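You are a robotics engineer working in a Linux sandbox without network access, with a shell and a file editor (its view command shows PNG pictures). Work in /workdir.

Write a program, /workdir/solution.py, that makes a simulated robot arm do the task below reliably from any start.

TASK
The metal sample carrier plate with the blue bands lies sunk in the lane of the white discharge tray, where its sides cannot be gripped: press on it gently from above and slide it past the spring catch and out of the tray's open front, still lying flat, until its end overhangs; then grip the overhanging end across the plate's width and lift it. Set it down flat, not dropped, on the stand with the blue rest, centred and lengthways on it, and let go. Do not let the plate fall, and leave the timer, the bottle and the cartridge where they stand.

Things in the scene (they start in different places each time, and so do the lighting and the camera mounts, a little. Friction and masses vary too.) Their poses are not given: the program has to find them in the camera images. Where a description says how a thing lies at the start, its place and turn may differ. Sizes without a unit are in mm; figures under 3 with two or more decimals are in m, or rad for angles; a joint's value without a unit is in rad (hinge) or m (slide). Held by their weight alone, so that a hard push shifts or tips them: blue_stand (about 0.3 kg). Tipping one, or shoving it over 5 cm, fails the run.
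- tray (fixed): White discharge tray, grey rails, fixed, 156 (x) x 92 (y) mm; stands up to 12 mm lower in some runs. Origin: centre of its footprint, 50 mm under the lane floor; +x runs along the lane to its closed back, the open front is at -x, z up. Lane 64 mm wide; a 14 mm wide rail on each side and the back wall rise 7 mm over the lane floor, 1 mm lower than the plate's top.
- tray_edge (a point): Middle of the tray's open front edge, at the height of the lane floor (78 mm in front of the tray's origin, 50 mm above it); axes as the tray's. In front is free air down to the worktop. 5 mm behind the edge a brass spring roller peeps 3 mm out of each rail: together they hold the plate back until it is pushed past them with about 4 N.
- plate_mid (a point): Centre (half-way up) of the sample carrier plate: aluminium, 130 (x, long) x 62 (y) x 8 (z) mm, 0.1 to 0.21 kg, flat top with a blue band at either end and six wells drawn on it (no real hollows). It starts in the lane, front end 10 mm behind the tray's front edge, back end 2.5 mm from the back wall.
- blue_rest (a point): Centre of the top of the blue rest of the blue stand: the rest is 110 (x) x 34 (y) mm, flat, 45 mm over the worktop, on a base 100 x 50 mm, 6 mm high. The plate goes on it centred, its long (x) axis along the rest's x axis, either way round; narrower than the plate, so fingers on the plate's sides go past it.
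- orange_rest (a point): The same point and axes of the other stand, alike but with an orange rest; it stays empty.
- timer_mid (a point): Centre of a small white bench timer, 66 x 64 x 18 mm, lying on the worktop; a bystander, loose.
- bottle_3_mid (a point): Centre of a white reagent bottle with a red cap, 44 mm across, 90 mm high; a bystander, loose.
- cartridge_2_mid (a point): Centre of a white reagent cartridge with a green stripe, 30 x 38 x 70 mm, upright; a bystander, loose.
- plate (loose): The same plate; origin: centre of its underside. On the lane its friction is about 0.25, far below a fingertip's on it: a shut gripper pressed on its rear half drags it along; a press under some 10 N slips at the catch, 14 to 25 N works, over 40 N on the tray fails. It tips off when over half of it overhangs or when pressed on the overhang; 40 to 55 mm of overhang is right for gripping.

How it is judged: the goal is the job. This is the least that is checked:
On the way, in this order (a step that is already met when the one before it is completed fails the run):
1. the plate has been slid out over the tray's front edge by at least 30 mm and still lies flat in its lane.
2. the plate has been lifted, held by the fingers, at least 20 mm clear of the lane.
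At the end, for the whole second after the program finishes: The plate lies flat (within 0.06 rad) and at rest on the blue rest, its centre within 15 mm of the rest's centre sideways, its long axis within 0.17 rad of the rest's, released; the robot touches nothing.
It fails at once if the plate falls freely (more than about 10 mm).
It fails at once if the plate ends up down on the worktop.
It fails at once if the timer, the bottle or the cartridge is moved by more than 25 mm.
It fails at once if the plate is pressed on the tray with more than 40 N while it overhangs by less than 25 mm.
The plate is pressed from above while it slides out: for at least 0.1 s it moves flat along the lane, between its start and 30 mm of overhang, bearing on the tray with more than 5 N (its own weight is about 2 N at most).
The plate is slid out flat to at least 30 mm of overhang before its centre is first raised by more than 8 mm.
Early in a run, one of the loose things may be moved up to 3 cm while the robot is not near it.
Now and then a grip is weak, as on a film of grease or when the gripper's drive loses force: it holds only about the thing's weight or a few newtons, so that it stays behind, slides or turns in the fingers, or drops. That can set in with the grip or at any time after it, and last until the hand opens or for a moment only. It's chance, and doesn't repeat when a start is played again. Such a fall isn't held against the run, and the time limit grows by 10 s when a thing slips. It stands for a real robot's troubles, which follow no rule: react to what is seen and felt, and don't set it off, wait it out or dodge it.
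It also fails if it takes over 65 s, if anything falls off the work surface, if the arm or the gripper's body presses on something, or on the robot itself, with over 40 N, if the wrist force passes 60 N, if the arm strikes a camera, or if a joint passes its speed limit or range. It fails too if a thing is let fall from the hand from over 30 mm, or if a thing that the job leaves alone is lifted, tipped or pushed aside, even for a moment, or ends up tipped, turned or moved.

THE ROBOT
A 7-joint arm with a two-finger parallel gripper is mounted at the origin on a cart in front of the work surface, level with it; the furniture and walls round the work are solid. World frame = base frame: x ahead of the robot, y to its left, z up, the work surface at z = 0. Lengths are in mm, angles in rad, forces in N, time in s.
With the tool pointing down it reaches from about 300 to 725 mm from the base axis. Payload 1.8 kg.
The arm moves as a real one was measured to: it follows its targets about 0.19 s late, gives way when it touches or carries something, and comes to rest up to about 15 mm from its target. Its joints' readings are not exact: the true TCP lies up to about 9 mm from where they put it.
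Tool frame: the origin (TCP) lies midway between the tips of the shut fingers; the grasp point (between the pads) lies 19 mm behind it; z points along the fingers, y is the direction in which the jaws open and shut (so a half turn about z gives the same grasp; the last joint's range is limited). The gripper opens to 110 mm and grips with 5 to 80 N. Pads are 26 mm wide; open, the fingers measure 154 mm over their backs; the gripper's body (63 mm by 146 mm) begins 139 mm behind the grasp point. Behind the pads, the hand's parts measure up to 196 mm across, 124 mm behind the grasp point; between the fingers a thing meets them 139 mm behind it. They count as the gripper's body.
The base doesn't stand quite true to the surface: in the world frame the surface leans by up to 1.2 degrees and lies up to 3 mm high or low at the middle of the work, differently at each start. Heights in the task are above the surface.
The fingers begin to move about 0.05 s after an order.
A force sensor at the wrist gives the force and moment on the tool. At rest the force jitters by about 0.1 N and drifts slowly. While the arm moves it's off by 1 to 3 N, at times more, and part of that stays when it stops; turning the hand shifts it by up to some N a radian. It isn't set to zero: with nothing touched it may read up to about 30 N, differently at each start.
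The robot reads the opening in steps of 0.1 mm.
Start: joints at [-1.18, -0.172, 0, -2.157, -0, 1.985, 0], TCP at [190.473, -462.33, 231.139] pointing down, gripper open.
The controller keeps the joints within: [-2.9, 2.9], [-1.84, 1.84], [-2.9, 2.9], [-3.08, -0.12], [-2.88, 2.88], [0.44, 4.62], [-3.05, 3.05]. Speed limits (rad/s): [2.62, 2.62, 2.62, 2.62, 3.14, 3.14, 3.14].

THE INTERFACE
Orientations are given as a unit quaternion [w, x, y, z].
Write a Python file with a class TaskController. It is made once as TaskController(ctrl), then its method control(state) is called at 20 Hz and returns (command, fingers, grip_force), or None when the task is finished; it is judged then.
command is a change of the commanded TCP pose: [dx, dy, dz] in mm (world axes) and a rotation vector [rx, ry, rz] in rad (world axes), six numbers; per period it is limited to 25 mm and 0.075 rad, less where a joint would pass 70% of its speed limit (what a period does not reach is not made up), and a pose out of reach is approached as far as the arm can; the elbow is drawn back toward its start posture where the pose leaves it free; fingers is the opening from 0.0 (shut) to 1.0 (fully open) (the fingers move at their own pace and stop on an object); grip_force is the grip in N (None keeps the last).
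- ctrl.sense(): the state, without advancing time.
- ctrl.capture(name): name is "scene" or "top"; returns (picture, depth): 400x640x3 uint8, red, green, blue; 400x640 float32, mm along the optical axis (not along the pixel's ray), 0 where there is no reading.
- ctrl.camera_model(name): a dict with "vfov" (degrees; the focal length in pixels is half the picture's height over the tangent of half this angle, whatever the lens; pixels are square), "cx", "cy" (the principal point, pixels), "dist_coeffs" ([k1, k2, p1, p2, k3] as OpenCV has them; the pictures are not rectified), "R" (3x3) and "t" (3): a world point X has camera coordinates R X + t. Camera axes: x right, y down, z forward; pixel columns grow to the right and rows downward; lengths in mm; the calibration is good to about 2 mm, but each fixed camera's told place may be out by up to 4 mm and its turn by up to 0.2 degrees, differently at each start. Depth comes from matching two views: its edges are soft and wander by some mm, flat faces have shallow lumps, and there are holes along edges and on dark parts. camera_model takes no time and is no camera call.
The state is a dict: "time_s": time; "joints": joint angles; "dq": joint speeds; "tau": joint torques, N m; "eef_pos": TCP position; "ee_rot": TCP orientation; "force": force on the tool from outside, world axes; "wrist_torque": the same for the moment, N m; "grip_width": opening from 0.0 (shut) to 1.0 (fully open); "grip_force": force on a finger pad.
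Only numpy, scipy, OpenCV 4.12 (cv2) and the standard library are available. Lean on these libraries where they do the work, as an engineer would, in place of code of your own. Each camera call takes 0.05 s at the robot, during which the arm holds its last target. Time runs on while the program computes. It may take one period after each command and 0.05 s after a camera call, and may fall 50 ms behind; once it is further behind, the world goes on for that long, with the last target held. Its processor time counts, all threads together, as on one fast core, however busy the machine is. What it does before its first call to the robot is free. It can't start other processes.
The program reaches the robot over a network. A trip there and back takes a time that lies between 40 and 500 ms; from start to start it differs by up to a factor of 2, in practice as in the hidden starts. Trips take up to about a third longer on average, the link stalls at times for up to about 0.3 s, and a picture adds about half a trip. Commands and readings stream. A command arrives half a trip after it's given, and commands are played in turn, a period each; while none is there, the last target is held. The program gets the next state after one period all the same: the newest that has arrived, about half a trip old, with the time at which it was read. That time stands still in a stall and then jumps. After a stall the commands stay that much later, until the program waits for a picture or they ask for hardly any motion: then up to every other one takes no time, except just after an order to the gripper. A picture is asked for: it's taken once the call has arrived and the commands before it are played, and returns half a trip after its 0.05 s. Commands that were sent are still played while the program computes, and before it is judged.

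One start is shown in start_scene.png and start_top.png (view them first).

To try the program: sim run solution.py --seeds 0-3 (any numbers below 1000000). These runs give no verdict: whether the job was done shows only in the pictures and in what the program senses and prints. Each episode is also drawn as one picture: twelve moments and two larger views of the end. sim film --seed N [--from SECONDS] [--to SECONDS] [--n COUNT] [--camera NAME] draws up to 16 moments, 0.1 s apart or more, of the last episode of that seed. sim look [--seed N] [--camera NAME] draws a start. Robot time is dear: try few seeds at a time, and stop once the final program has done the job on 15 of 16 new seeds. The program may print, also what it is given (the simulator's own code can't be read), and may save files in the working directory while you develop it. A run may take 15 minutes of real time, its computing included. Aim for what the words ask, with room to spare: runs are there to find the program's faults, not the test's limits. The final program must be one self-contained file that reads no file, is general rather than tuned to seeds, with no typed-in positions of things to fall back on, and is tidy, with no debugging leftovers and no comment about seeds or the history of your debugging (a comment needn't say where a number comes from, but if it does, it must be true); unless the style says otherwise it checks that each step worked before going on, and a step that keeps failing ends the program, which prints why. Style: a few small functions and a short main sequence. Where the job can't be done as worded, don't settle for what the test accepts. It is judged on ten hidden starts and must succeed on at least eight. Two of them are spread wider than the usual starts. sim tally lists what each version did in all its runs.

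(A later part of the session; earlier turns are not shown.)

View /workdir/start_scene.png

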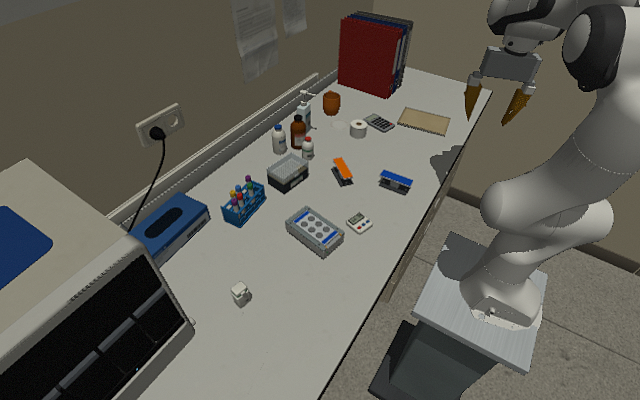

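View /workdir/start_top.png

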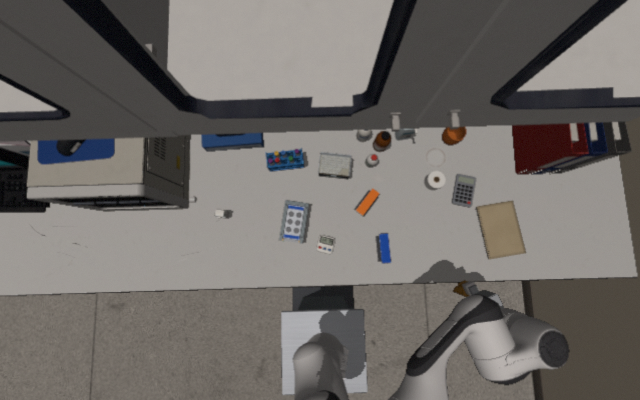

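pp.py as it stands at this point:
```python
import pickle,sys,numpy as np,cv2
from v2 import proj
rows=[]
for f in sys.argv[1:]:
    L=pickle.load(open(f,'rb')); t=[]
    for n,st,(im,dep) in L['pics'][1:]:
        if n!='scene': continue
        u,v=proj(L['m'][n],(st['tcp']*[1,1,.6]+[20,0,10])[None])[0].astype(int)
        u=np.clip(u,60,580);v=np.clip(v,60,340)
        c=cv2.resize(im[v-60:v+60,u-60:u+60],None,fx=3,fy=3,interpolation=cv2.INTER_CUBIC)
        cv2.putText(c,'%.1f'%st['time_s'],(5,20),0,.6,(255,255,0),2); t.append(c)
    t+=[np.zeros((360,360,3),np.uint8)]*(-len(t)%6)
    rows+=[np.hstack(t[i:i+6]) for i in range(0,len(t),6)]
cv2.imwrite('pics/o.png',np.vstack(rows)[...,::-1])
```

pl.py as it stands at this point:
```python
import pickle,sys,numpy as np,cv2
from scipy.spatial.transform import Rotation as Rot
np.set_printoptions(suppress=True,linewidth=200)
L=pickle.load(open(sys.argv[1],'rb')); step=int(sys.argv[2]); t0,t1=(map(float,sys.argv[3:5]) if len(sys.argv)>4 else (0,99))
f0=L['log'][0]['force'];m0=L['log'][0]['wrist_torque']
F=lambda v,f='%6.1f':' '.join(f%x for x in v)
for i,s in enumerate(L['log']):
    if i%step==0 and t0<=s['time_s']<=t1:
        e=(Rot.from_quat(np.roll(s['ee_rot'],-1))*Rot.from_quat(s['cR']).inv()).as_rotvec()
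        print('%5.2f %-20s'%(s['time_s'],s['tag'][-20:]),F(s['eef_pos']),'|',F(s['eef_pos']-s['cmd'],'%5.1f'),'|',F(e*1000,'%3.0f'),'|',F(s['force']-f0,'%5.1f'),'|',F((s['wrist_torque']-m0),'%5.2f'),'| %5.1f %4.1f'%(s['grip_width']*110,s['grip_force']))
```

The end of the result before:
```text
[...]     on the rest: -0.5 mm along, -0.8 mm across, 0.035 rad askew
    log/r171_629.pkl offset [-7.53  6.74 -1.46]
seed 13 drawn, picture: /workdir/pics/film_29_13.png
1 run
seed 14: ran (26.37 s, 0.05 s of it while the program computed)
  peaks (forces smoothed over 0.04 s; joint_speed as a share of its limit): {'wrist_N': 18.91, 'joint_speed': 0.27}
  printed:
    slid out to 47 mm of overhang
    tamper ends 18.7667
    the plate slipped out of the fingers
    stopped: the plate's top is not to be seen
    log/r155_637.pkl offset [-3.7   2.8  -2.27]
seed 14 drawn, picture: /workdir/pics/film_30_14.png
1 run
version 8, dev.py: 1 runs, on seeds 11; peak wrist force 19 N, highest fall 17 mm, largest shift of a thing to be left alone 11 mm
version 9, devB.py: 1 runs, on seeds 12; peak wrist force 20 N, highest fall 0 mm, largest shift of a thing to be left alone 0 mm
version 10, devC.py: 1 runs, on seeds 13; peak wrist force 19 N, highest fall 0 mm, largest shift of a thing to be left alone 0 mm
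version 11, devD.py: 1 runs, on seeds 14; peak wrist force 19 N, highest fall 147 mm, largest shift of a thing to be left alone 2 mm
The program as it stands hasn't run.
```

```bash
cd /workdir; python3 pp.py log/r138_646.pkl log/r162_638.pkl log/r155_637.pkl;python3 pl.py log/r138_646.pkl 5 20 50|cut -c1-140
```

View /workdir/pics/o.png

View /workdir/pics/film_30_14.png

```text
20.15 put_do                561.8 -156.7  167.3 | -14.9  -3.7  39.8 |  -0   2 168 |   1.1   0.3  -0.3 | -0.13  0.11  0.14 |  58.8 49.8
20.40 put_do                571.3 -150.4  133.0 |  -8.9   0.1  19.4 |  -1   7  96 |   1.2  -0.3  -0.8 | -0.09  0.03  0.13 |  58.8 49.8
20.65 put_do                575.2 -147.4  111.3 |  -5.1   3.1   9.2 |  -1  14  19 |   0.8   0.1  -1.7 | -0.08  0.02  0.11 |  58.8 49.8
20.90 put_do                577.5 -148.7  105.8 |  -2.7   1.7  29.2 |  -1   8   5 |   0.3  -0.2  -0.2 | -0.09  0.04  0.12 |  58.8 49.8
21.15 put_do                578.7 -149.8   83.7 |  -1.5   0.6  26.1 |  -1   3   1 |   1.1  -0.4  -0.1 | -0.09  0.06  0.12 |  58.8 49.8
21.40 put_do                578.4 -149.7   59.0 |  -1.8   0.7   3.4 |  -0   7  -1 |  -0.4   0.3   1.2 |  0.13  0.12  0.19 |  58.8 49.8
21.65 .lay_on.set_do.lower  580.3 -149.9   57.1 |   0.0   0.6   3.1 |   2   3  -2 |  -0.5   0.6   2.1 |  0.05  0.13  0.16 |  58.8 49.9
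21.90 .lay_on.set_do.lower  580.8 -149.8   57.0 |   0.6   0.6   7.0 |   4   0  -3 |  -0.5   0.3   1.9 | -0.01  0.14  0.14 |  58.8 49.9
22.15 .lay_on.set_do.lower  581.6 -149.6   56.7 |   1.3   0.8  10.7 |   6  -2  -3 |  -0.2   0.1   2.2 | -0.05  0.15  0.14 |  58.8 49.8
22.40 .lay_on.set_do.lower  581.7 -149.4   54.9 |   1.5   1.0  12.9 |   8  -5  -4 |  -0.6   0.0   3.1 | -0.02  0.20  0.16 |  58.8 49.9
22.65 .lay_on.set_do.lower  581.9 -149.0   51.9 |   1.7   1.4  13.9 |   9  -7  -4 |  -0.5  -0.1   3.6 |  0.03  0.14  0.15 |  58.8 49.9
22.90 .lay_on.set_do.lower  582.2 -148.7   48.6 |   1.9   1.8  14.6 |  10  -8  -4 |  -0.7  -0.2   4.0 |  0.04  0.16  0.20 |  58.8 50.5
23.15 .lay_on.set_do.lower  582.6 -148.4   45.3 |   2.4   2.0  15.3 |  11  -9  -4 |  -0.4   0.1   4.2 |  0.06  0.08  0.19 |  58.8 50.4
23.40 .lay_on.set_do.lower  583.2 -148.1   41.4 |   3.0   2.4  15.4 |  12 -11  -4 |  -0.4   0.5   4.0 |  0.06  0.02  0.18 |  58.8 50.2
23.65 n.set_do.finger.wait  583.6 -148.1   39.4 |   3.4   2.4  14.2 |  13 -12  -5 |  -0.7   0.6   7.0 | -0.06  0.45  0.15 |  59.7 12.0
23.90 n.set_do.finger.wait  583.6 -148.1   39.4 |   3.4   2.4  14.2 |  15 -12  -5 |  -0.6   0.1   7.7 | -0.10  0.44  0.19 |  59.7 12.1
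24.15 n.set_do.finger.wait  583.6 -148.0   39.4 |   3.4   2.4  14.2 |  16 -12  -6 |  -0.8   0.1   8.4 | -0.14  0.51  0.12 |  58.8 50.4
24.40 n.set_do.finger.wait  582.8 -148.0   31.6 |   2.5   2.5   6.4 |  17  -9  -8 |   1.0  -0.1   0.3 | -0.24 -0.05  0.11 |  77.9  0.3
24.65 rise.move             582.3 -147.8   28.3 |   2.2   2.6   1.8 |  17  -7  -9 |   0.9  -0.6   0.6 | -0.31 -0.07  0.10 |  78.0  0.5
24.90 rise.move             582.3 -147.8   28.3 |   4.3   2.1 -11.1 |  18  -7  -9 |   0.9  -0.5   0.3 | -0.33 -0.07  0.09 |  78.0  0.5
25.15 rise.move             583.8 -148.2   31.4 |   8.6   1.0 -26.1 |  16 -11  -8 |   0.3  -0.7  -0.9 | -0.34  0.18  0.11 |  78.0  0.4
25.40 rise.move             588.3 -147.4   48.2 |  14.8   1.3 -19.9 |  13 -28  -7 |   0.2  -0.3   0.1 | -0.09  0.07  0.12 |  78.0  0.0
25.65 move                  587.7 -146.6   64.1 |  14.2   2.1 -17.3 |  14 -32  -7 |   0.5   0.3   0.8 | -0.10  0.09  0.12 |  78.0  0.0
25.90 move                  585.2 -146.2   72.1 |  11.7   2.6 -53.0 |  15 -28  -6 |   0.3   0.2  -1.1 | -0.12  0.09  0.12 |  78.0  0.0
26.15 move                  582.7 -144.8  108.2 |   9.3   3.9 -63.8 |  18 -23  -5 |   1.0   0.5  -0.2 | -0.12  0.09  0.13 |  78.0  0.0
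26.40 move                  583.1 -144.5  162.8 |   9.7   4.3 -29.1 |  19 -29  -5 |   0.5  -0.2   0.8 | -0.12  0.09  0.12 |  78.0  0.0
26.65 wait                  583.0 -144.5  191.1 |   9.6   4.2  -0.8 |  17 -36  -5 |   0.7   0.0   1.4 | -0.13  0.11  0.12 |  78.0  0.0
27.15 search.move           582.4 -144.5  191.7 |  -5.6   5.3  -0.3 |  17 -35  -5 |   0.6  -0.0  -0.1 | -0.12  0.10  0.12 |  78.0  0.0
27.40 search.move           587.3 -143.9  192.5 | -31.7   8.2   0.6 |  17 -36  -5 |  -0.6   0.4  -0.2 | -0.11  0.22  0.13 |  78.0  0.0
27.65 search.wait           613.5 -145.0  194.5 |  -9.4   7.3   2.6 |  16 -39  -4 |   0.8  -0.3   0.5 | -0.11  0.04  0.12 |  78.0  0.0
28.15 search.move           628.1 -147.6  190.0 |   6.7   1.7  -2.0 |  17 -34  -4 |   0.1   0.3   0.2 | -0.13  0.10  0.12 |  78.0  0.0
28.40 search.move           628.4 -146.3  190.4 |  22.7 -30.2  -2.4 |  18 -34  -6 |   0.1  -0.5   0.2 | -0.21  0.11  0.12 |  78.0  0.0
28.65 search.move           624.5 -122.2  188.7 |  46.7 -65.4  -5.6 |  24 -25  -8 |   1.0  -1.0  -0.4 | -0.30 -0.02  0.11 |  78.0  0.0
28.90 search.move           598.4  -60.0  190.5 |  51.8 -69.1  -5.4 |  32  -0  -5 |   1.7  -1.1   0.3 | -0.19 -0.01  0.11 |  78.0  0.0
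29.15 search.move           563.7   10.7  195.4 |  41.2 -49.2  -1.7 |  29   9  -1 |   0.7   1.4   0.2 | -0.07  0.01  0.12 |  78.0  0.0
29.40 search.move           533.0   63.2  197.2 |  19.5 -15.8  -0.5 |  18  10   2 |   0.5   1.1  -0.3 |  0.00  0.05  0.11 |  78.0  0.0
29.65 search.wait           518.1   83.6  197.7 |   4.6   4.6   0.1 |  12   8   1 |   0.2   1.1   0.1 |  0.00  0.05  0.12 |  78.0  0.0
30.15 pick_u.move           517.2   80.9  197.2 |   0.9   9.7  -0.4 |  12   7  -7 |   0.5   0.2   0.2 | -0.10 -0.01  0.13 |  82.8  0.0
30.40 pick_u.move           518.2   76.7  197.4 |  -8.8  35.3  -0.3 |  13   6 -20 |   0.9   1.1  -0.0 | -0.02  0.01  0.13 |  86.0  0.0
30.65 pick_u.move           523.0   52.2  198.0 | -21.1  58.6   0.3 |  16   1 -37 |   0.2   1.1   0.2 | -0.03  0.03  0.13 |  86.0  0.0
30.90 pick_u.move           534.9    6.5  199.5 | -29.8  71.0   1.8 |  18  -7 -41 |   1.0   0.2   0.4 | -0.08  0.07  0.12 |  86.0  0.0
31.15 pick_u.move           556.8  -51.3  199.9 | -29.0  72.1   2.3 |  17 -19 -43 |  -0.4   0.6   1.1 | -0.12  0.07  0.13 |  86.0  0.0
31.40 pick_u.move           581.7 -113.0  199.0 | -22.3  60.9   1.4 |   6 -35 -40 |   0.9  -0.2  -0.0 | -0.14  0.07  0.12 |  86.0  0.0
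31.65 pick_u.move           599.7 -167.6  198.3 | -16.3  40.3   0.6 |  -6 -33 -35 |   0.4   0.0   0.2 | -0.14  0.08  0.12 |  86.0  0.0
31.90 pick_u.move           612.9 -205.7  197.7 |  -7.5  14.1   0.1 | -15 -28 -29 |   0.4  -0.4   0.1 | -0.14  0.07  0.12 |  86.0  0.0
32.15 pick_u.move           620.6 -222.0  196.4 |   0.3  -2.2   9.9 | -18 -25 -26 |   0.7  -0.4   0.6 | -0.11  0.06  0.12 |  86.0  0.0
32.40 pick_u.move           621.4 -221.2  189.8 |   1.1  -1.4  34.0 | -15 -16 -22 |   0.4  -0.0   1.2 | -0.05  0.06  0.13 |  86.0  0.0
32.65 pick_u.move           619.3 -218.9  166.0 |  -1.0   0.9  52.6 |  -7   5 -16 |   0.9   0.0   0.6 | -0.06  0.02  0.13 |  86.0  0.0
32.90 pick_u.move           620.4 -219.8  122.7 |   0.1  -0.0  52.9 |  -5   9 -12 |   1.0   0.4  -0.1 | -0.08  0.00  0.12 |  86.0  0.0
33.15 pick_u.move           619.8 -219.8   76.9 |  -0.5   0.0  40.9 |  -3  10  -9 |   0.6   0.6   0.0 | -0.09  0.00  0.12 |  86.0  0.0
33.40 pick_u.move           619.0 -219.4   41.0 |  -1.3   0.4  20.4 |  -1  11  -6 |   0.7   0.8  -0.3 | -0.08  0.02  0.13 |  86.0  0.0
33.65 pick_u.wait           619.6 -221.3   24.3 |  -0.7  -1.5   4.2 |  -1   8  -6 |   0.6  -0.6   0.4 | -0.25  0.01  0.13 |  86.0  0.3
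33.90 pick_u.lower          620.0 -221.3   23.0 |  -0.3  -1.5   4.2 |   1   7  -6 |   0.5  -0.6   0.7 | -0.29  0.09  0.14 |  86.0  0.4
34.15 pick_u.lower          620.1 -221.1   22.8 |  -0.2  -1.3  10.1 |   2   6  -5 |  -0.2  -1.1   1.4 | -0.39  0.23  0.15 |  86.0  0.8
34.40 pick_u.lower          621.0 -221.8   20.8 |   0.7  -2.0  14.4 |   2  -0  -6 |  -0.0  -1.6   2.6 | -0.56  0.16  0.15 |  85.9  1.3
34.65 pick_u.lower          621.5 -222.4   15.8 |   1.2  -2.6  15.7 |   1  -3  -6 |   0.1  -1.8   2.2 | -0.57  0.17  0.13 |  85.9  1.3
34.90 pick_u.lower          621.1 -222.3    9.1 |   0.8  -2.5  15.3 |   2  -3  -6 |   0.0  -2.2   2.9 | -0.65  0.24  0.15 |  85.9  1.7
35.15 pick_u.finger.wait    621.0 -222.7    4.3 |   0.6  -2.9  14.2 |   3  -3  -6 |  -2.1  -1.3   8.0 | -0.52  0.79  0.18 |  85.9  4.7
35.40 pick_u.finger.wait    622.6 -223.1    3.9 |   2.2  -3.3  13.8 |   2  -7  -6 |  -1.6  -1.6   8.6 | -0.75  0.78  0.09 |  58.7 51.4
35.65 pick_u.rise.move      622.6 -223.1    3.9 |   2.3  -3.3  13.5 |   2  -8  -6 |  -1.6  -1.5   8.4 | -0.82  0.83  0.13 |  58.7 51.4
35.90 pick_u.rise.move      622.6 -223.1    3.9 |   3.5  -3.7   3.7 |   2  -8  -6 |  -1.5  -1.4   8.8 | -0.89  0.82  0.12 |  58.7 51.5
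36.15 pick_u.rise.move      622.8 -223.0    4.3 |   6.0  -4.4 -14.7 |   3  -9  -7 |  -0.6  -1.9   2.2 | -0.84  0.44  0.10 |  58.7 50.7
36.40 pick_u.rise.move      626.9 -217.8    8.8 |  12.4   0.0 -28.0 |   6 -17   0 |   0.7   0.4  -2.0 | -0.06  0.06  0.12 |  58.7 50.0
36.65 pick_u.rise.move      629.3 -216.8   26.5 |  15.6   0.6 -17.4 |   5 -25   2 |   0.8  -0.1  -1.0 | -0.10  0.07  0.12 |  58.7 50.0
36.90 put_do.move           628.0 -216.8   39.3 |  14.3   0.7  -5.4 |   4 -28   1 |   0.5   0.1  -0.7 | -0.11  0.10  0.12 |  58.7 50.0
37.27 put_do.move           625.8 -215.9   38.5 |  12.1   1.6 -31.0 |   6 -25   2 |   0.5   0.3  -1.6 | -0.12  0.09  0.13 |  58.7 50.0
37.52 put_do.move           623.3 -214.7   52.7 |   9.6   2.8 -65.3 |   8 -21   2 |   0.1  -0.1  -2.5 | -0.13  0.10  0.13 |  58.7 50.0
37.77 put_do.move           622.4 -213.6  100.8 |   8.7   3.9 -65.6 |  11 -21   3 |   0.2  -0.2  -1.1 | -0.13  0.08  0.12 |  58.7 50.0
38.02 put_do.move           621.9 -213.0  156.2 |   8.2   4.5 -34.9 |  12 -26   5 |  -0.1   0.5  -0.3 | -0.14  0.10  0.13 |  58.7 50.0
38.27 put_do.move           621.8 -212.7  186.9 |  17.3  -6.4  -5.1 |  13 -30 -47 |   0.2   0.1  -0.3 | -0.14  0.10  0.13 |  58.7 50.0
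38.52 put_do.move           620.3 -205.6  187.5 |  43.1 -32.6  -4.5 |  19 -25 -170 |   1.5  -0.5  -0.6 | -0.29 -0.03  0.12 |  58.7 50.0
38.77 put_do.move           597.2 -173.8  185.3 |  38.6 -23.6  -6.6 |  34   1 -144 |   0.6   0.6  -1.1 | -0.20  0.03  0.13 |  58.7 50.0
39.02 put_do.wait           571.8 -144.6  189.6 |  13.8   4.9  -2.4 |  35   5 -35 |   0.5   1.1  -1.1 | -0.07  0.10  0.15 |  58.7 50.0
39.27 put_do.wait           563.2 -140.0  190.6 |   5.2   9.5  -1.3 |  32   2 -12 |   0.7   0.4  -0.7 | -0.21  0.05  0.14 |  58.7 50.0
39.98 put_do.search.move    562.8 -140.2  189.3 |   7.4  -3.8  -2.9 |  32   2  -9 |   0.4   0.3  -0.9 | -0.22  0.02  0.15 |  58.7 50.0
40.23 put_do.search.move    561.9 -134.6  188.4 |  15.8 -46.4  -5.1 |  32   3  -0 |   1.1  -0.7  -0.8 | -0.41 -0.01  0.14 |  58.7 50.0
40.48 put_do.search.move    556.6  -92.8  188.4 |  23.6 -71.5  -6.8 |  32   8  14 |   1.9  -0.1  -1.9 | -0.36 -0.04  0.14 |  58.7 50.0
40.73 put_do.search.move    544.6  -22.4  191.3 |  23.6 -63.2  -5.4 |  26  10  22 |   1.6   0.9  -1.4 | -0.17 -0.04  0.14 |  58.7 50.0
40.98 put_do.search.move    529.0   42.1  193.9 |  15.0 -34.0  -3.6 |  16  10  26 |   0.8   1.4  -0.2 | -0.04  0.01  0.15 |  58.7 50.0
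41.23 put_do.search.wait    518.9   79.5  195.1 |   5.4   0.2  -2.6 |  11   8  26 |   0.1   1.4  -0.8 |  0.03  0.03  0.15 |  58.7 50.0
41.73 put_do                517.5   81.9  194.8 |   3.4   3.8  -2.4 |  11   8  20 |   0.7   0.1  -1.2 | -0.17 -0.02  0.14 |  58.7 50.0
41.98 put_do                517.7   81.6  194.8 |  -3.3  17.7   2.3 |  12   7  55 |   0.4   1.0  -1.0 | -0.10 -0.00  0.15 |  58.7 50.0
42.23 put_do                520.9   70.2  193.9 | -14.0  34.2  10.7 |  14   2  95 |   0.9   1.2  -1.0 | -0.10  0.03  0.14 |  58.7 50.0
42.48 put_do                529.5   45.7  186.1 | -24.0  47.2  15.4 |  19  -5 124 |   0.8   1.1  -1.3 | -0.12  0.02  0.14 |  58.7 50.0
42.73 put_do                543.1   10.8  172.0 | -31.1  54.1  15.2 |  24  -6 138 |   0.3   1.2  -0.9 | -0.15  0.04  0.14 |  58.7 50.0
42.98 put_do                562.8  -30.8  159.0 | -31.1  52.5  15.4 |  25  -8 135 |  -0.5  -0.3  -0.8 | -0.18  0.02  0.13 |  58.7 50.0
43.23 put_do                582.3  -71.9  145.6 | -27.7  43.6  12.8 |  21  -6 117 |   0.2   0.3  -0.7 | -0.18  0.00  0.12 |  58.7 50.0
43.48 put_do                599.1 -106.6  133.9 | -20.8  29.0   7.7 |  15  -4  85 |   0.4  -0.3  -1.4 | -0.18 -0.01  0.11 |  58.7 50.0
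43.73 put_do                611.9 -129.3  125.5 | -10.5  11.4   1.6 |   9  -5  44 |   0.0  -0.8  -1.0 | -0.19 -0.01  0.11 |  58.7 50.0
43.98 put_do                618.3 -136.9  121.7 |  -4.1   3.9  13.4 |   8  -6  24 |   0.4  -0.4  -0.8 | -0.13 -0.01  0.11 |  58.7 50.0
44.23 put_do                619.2 -137.3  112.8 |  -3.3   3.5  30.3 |   8  -0  18 |   0.7   0.1  -0.0 | -0.08  0.03  0.11 |  58.7 50.0
44.48 put_do                623.7 -139.3   88.5 |   1.3   1.4  21.6 |   6   1  14 |   0.4  -0.0  -1.2 | -0.10 -0.02  0.12 |  58.7 50.0
44.73 put_do                625.2 -140.7   73.0 |   2.8   0.0   6.5 |   5   3  12 |  -1.4   1.0   6.1 |  0.36  0.45  0.20 |  58.7 49.9
44.98 .lay_on.set_do.lower  625.6 -140.8   73.3 |   3.1  -0.0   9.3 |   5   1  11 |  -1.2   0.3   4.4 |  0.18  0.43  0.19 |  58.7 50.0
45.23 .lay_on.set_do.lower  625.8 -140.8   73.0 |   3.4  -0.1  13.0 |   6  -0   8 |  -1.6   0.1   5.6 |  0.22  0.49  0.19 |  58.7 50.0
45.48 n.set_do.finger.wait  625.8 -140.7   72.3 |   3.4  -0.0  15.5 |   7  -1   6 |  -2.8   0.3   8.3 |  0.36  0.77  0.23 |  58.7 49.9
45.73 n.set_do.finger.wait  626.1 -140.5   65.0 |   3.6   0.3   8.2 |   6  -7   4 |  -0.7  -0.3   5.9 |  0.07  0.17  0.18 |  59.6 12.0
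45.98 n.set_do.finger.wait  626.1 -140.5   64.8 |   3.7   0.3   8.0 |   7  -7   3 |  -0.8  -0.0   5.5 |  0.05  0.42  0.21 |  59.6 12.0
46.23 .lay_on.set_do.lower  626.1 -140.5   64.8 |   3.7   0.3  12.0 |   7  -7   3 |  -0.9  -0.1   5.6 |  0.01  0.40  0.21 |  59.6 12.0
46.48 .lay_on.set_do.lower  626.0 -140.4   64.7 |   3.6   0.3  15.9 |   8  -7   3 |  -0.8  -0.3   6.8 |  0.01  0.34  0.23 |  59.6 12.0
46.73 .lay_on.set_do.lower  626.1 -140.4   64.3 |   3.7   0.3  19.4 |   8  -8   2 |  -0.5  -0.3   8.1 |  0.04  0.40  0.22 |  59.6 12.0
46.98 .lay_on.set_do.lower  626.5 -140.5   62.8 |   4.1   0.2  22.0 |   8 -12   1 |  -0.6  -0.4   8.6 | -0.00  0.26  0.20 |  59.7 12.0
47.23 .lay_on.set_do.lower  626.9 -140.6   60.6 |   4.5   0.1  23.8 |   7 -16   1 |   0.1  -0.3   8.4 | -0.07  0.16  0.19 |  59.6 12.1
47.48 .lay_on.set_do.lower  626.8 -141.1   55.3 |   4.4  -0.4  22.5 |   7 -16  -1 |  -0.1  -0.5   6.7 | -0.26  0.06  0.15 |  59.0 12.0
47.73 .lay_on.set_do.lower  625.2 -142.0   46.3 |   2.7  -1.3  17.5 |   8 -12  -3 |   0.6  -1.4   3.1 | -0.41 -0.00  0.12 |  56.1 12.0
47.98 .lay_on.set_do.lower  622.9 -140.8   38.6 |   0.4  -0.1  12.3 |   9  -5  -5 |  -1.6  -0.9   8.1 | -0.47  0.73  0.07 |  40.8 12.0
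48.23 .lay_on.set_do.lower  622.8 -140.8   38.6 |   0.4  -0.1  14.2 |   9  -5  -6 |  -0.9  -0.9   6.4 | -0.28  0.47  0.09 |  40.8 12.0
48.48 .lay_on.set_do.lower  622.8 -140.8   38.6 |   0.4  -0.1  16.2 |   9  -5  -6 |  -0.7  -0.7   6.8 | -0.29  0.39  0.09 |  40.8 12.0
48.73 .lay_on.set_do.lower  622.8 -140.8   38.5 |   0.4  -0.1  18.1 |   8  -5  -6 |  -0.9  -0.9   8.0 | -0.27  0.46  0.08 |  40.8 12.0
48.98 .lay_on.set_do.lower  622.8 -140.8   38.4 |   0.4  -0.1  20.1 |   8  -5  -6 |  -1.2  -1.0   9.1 | -0.21  0.60  0.09 |  40.8 12.0
49.23 .lay_on.set_do.lower  622.8 -140.8   38.4 |   0.4  -0.1  22.0 |   8  -5  -6 |  -1.6  -0.7  10.4 | -0.19  0.71  0.08 |  40.9 11.9
49.48 n.set_do.finger.wait  622.8 -140.8   37.7 |   0.4  -0.1  21.7 |   7  -5  -5 |   0.8  -0.0   2.4 | -0.10 -0.03  0.11 |  48.1  0.0
49.73 n.set_do.finger.wait  619.2 -136.9   19.1 |  -3.3   3.8   3.2 |  11   5  -2 |   0.2   0.2  -0.3 | -0.03  0.01  0.10 |  77.8  0.0
49.98 rise.move             618.9 -136.6   16.1 |  -3.0   4.0  -2.9 |  11   6  -2 |   0.3   0.0   0.2 | -0.09  0.01  0.10 |  78.0  0.0
```

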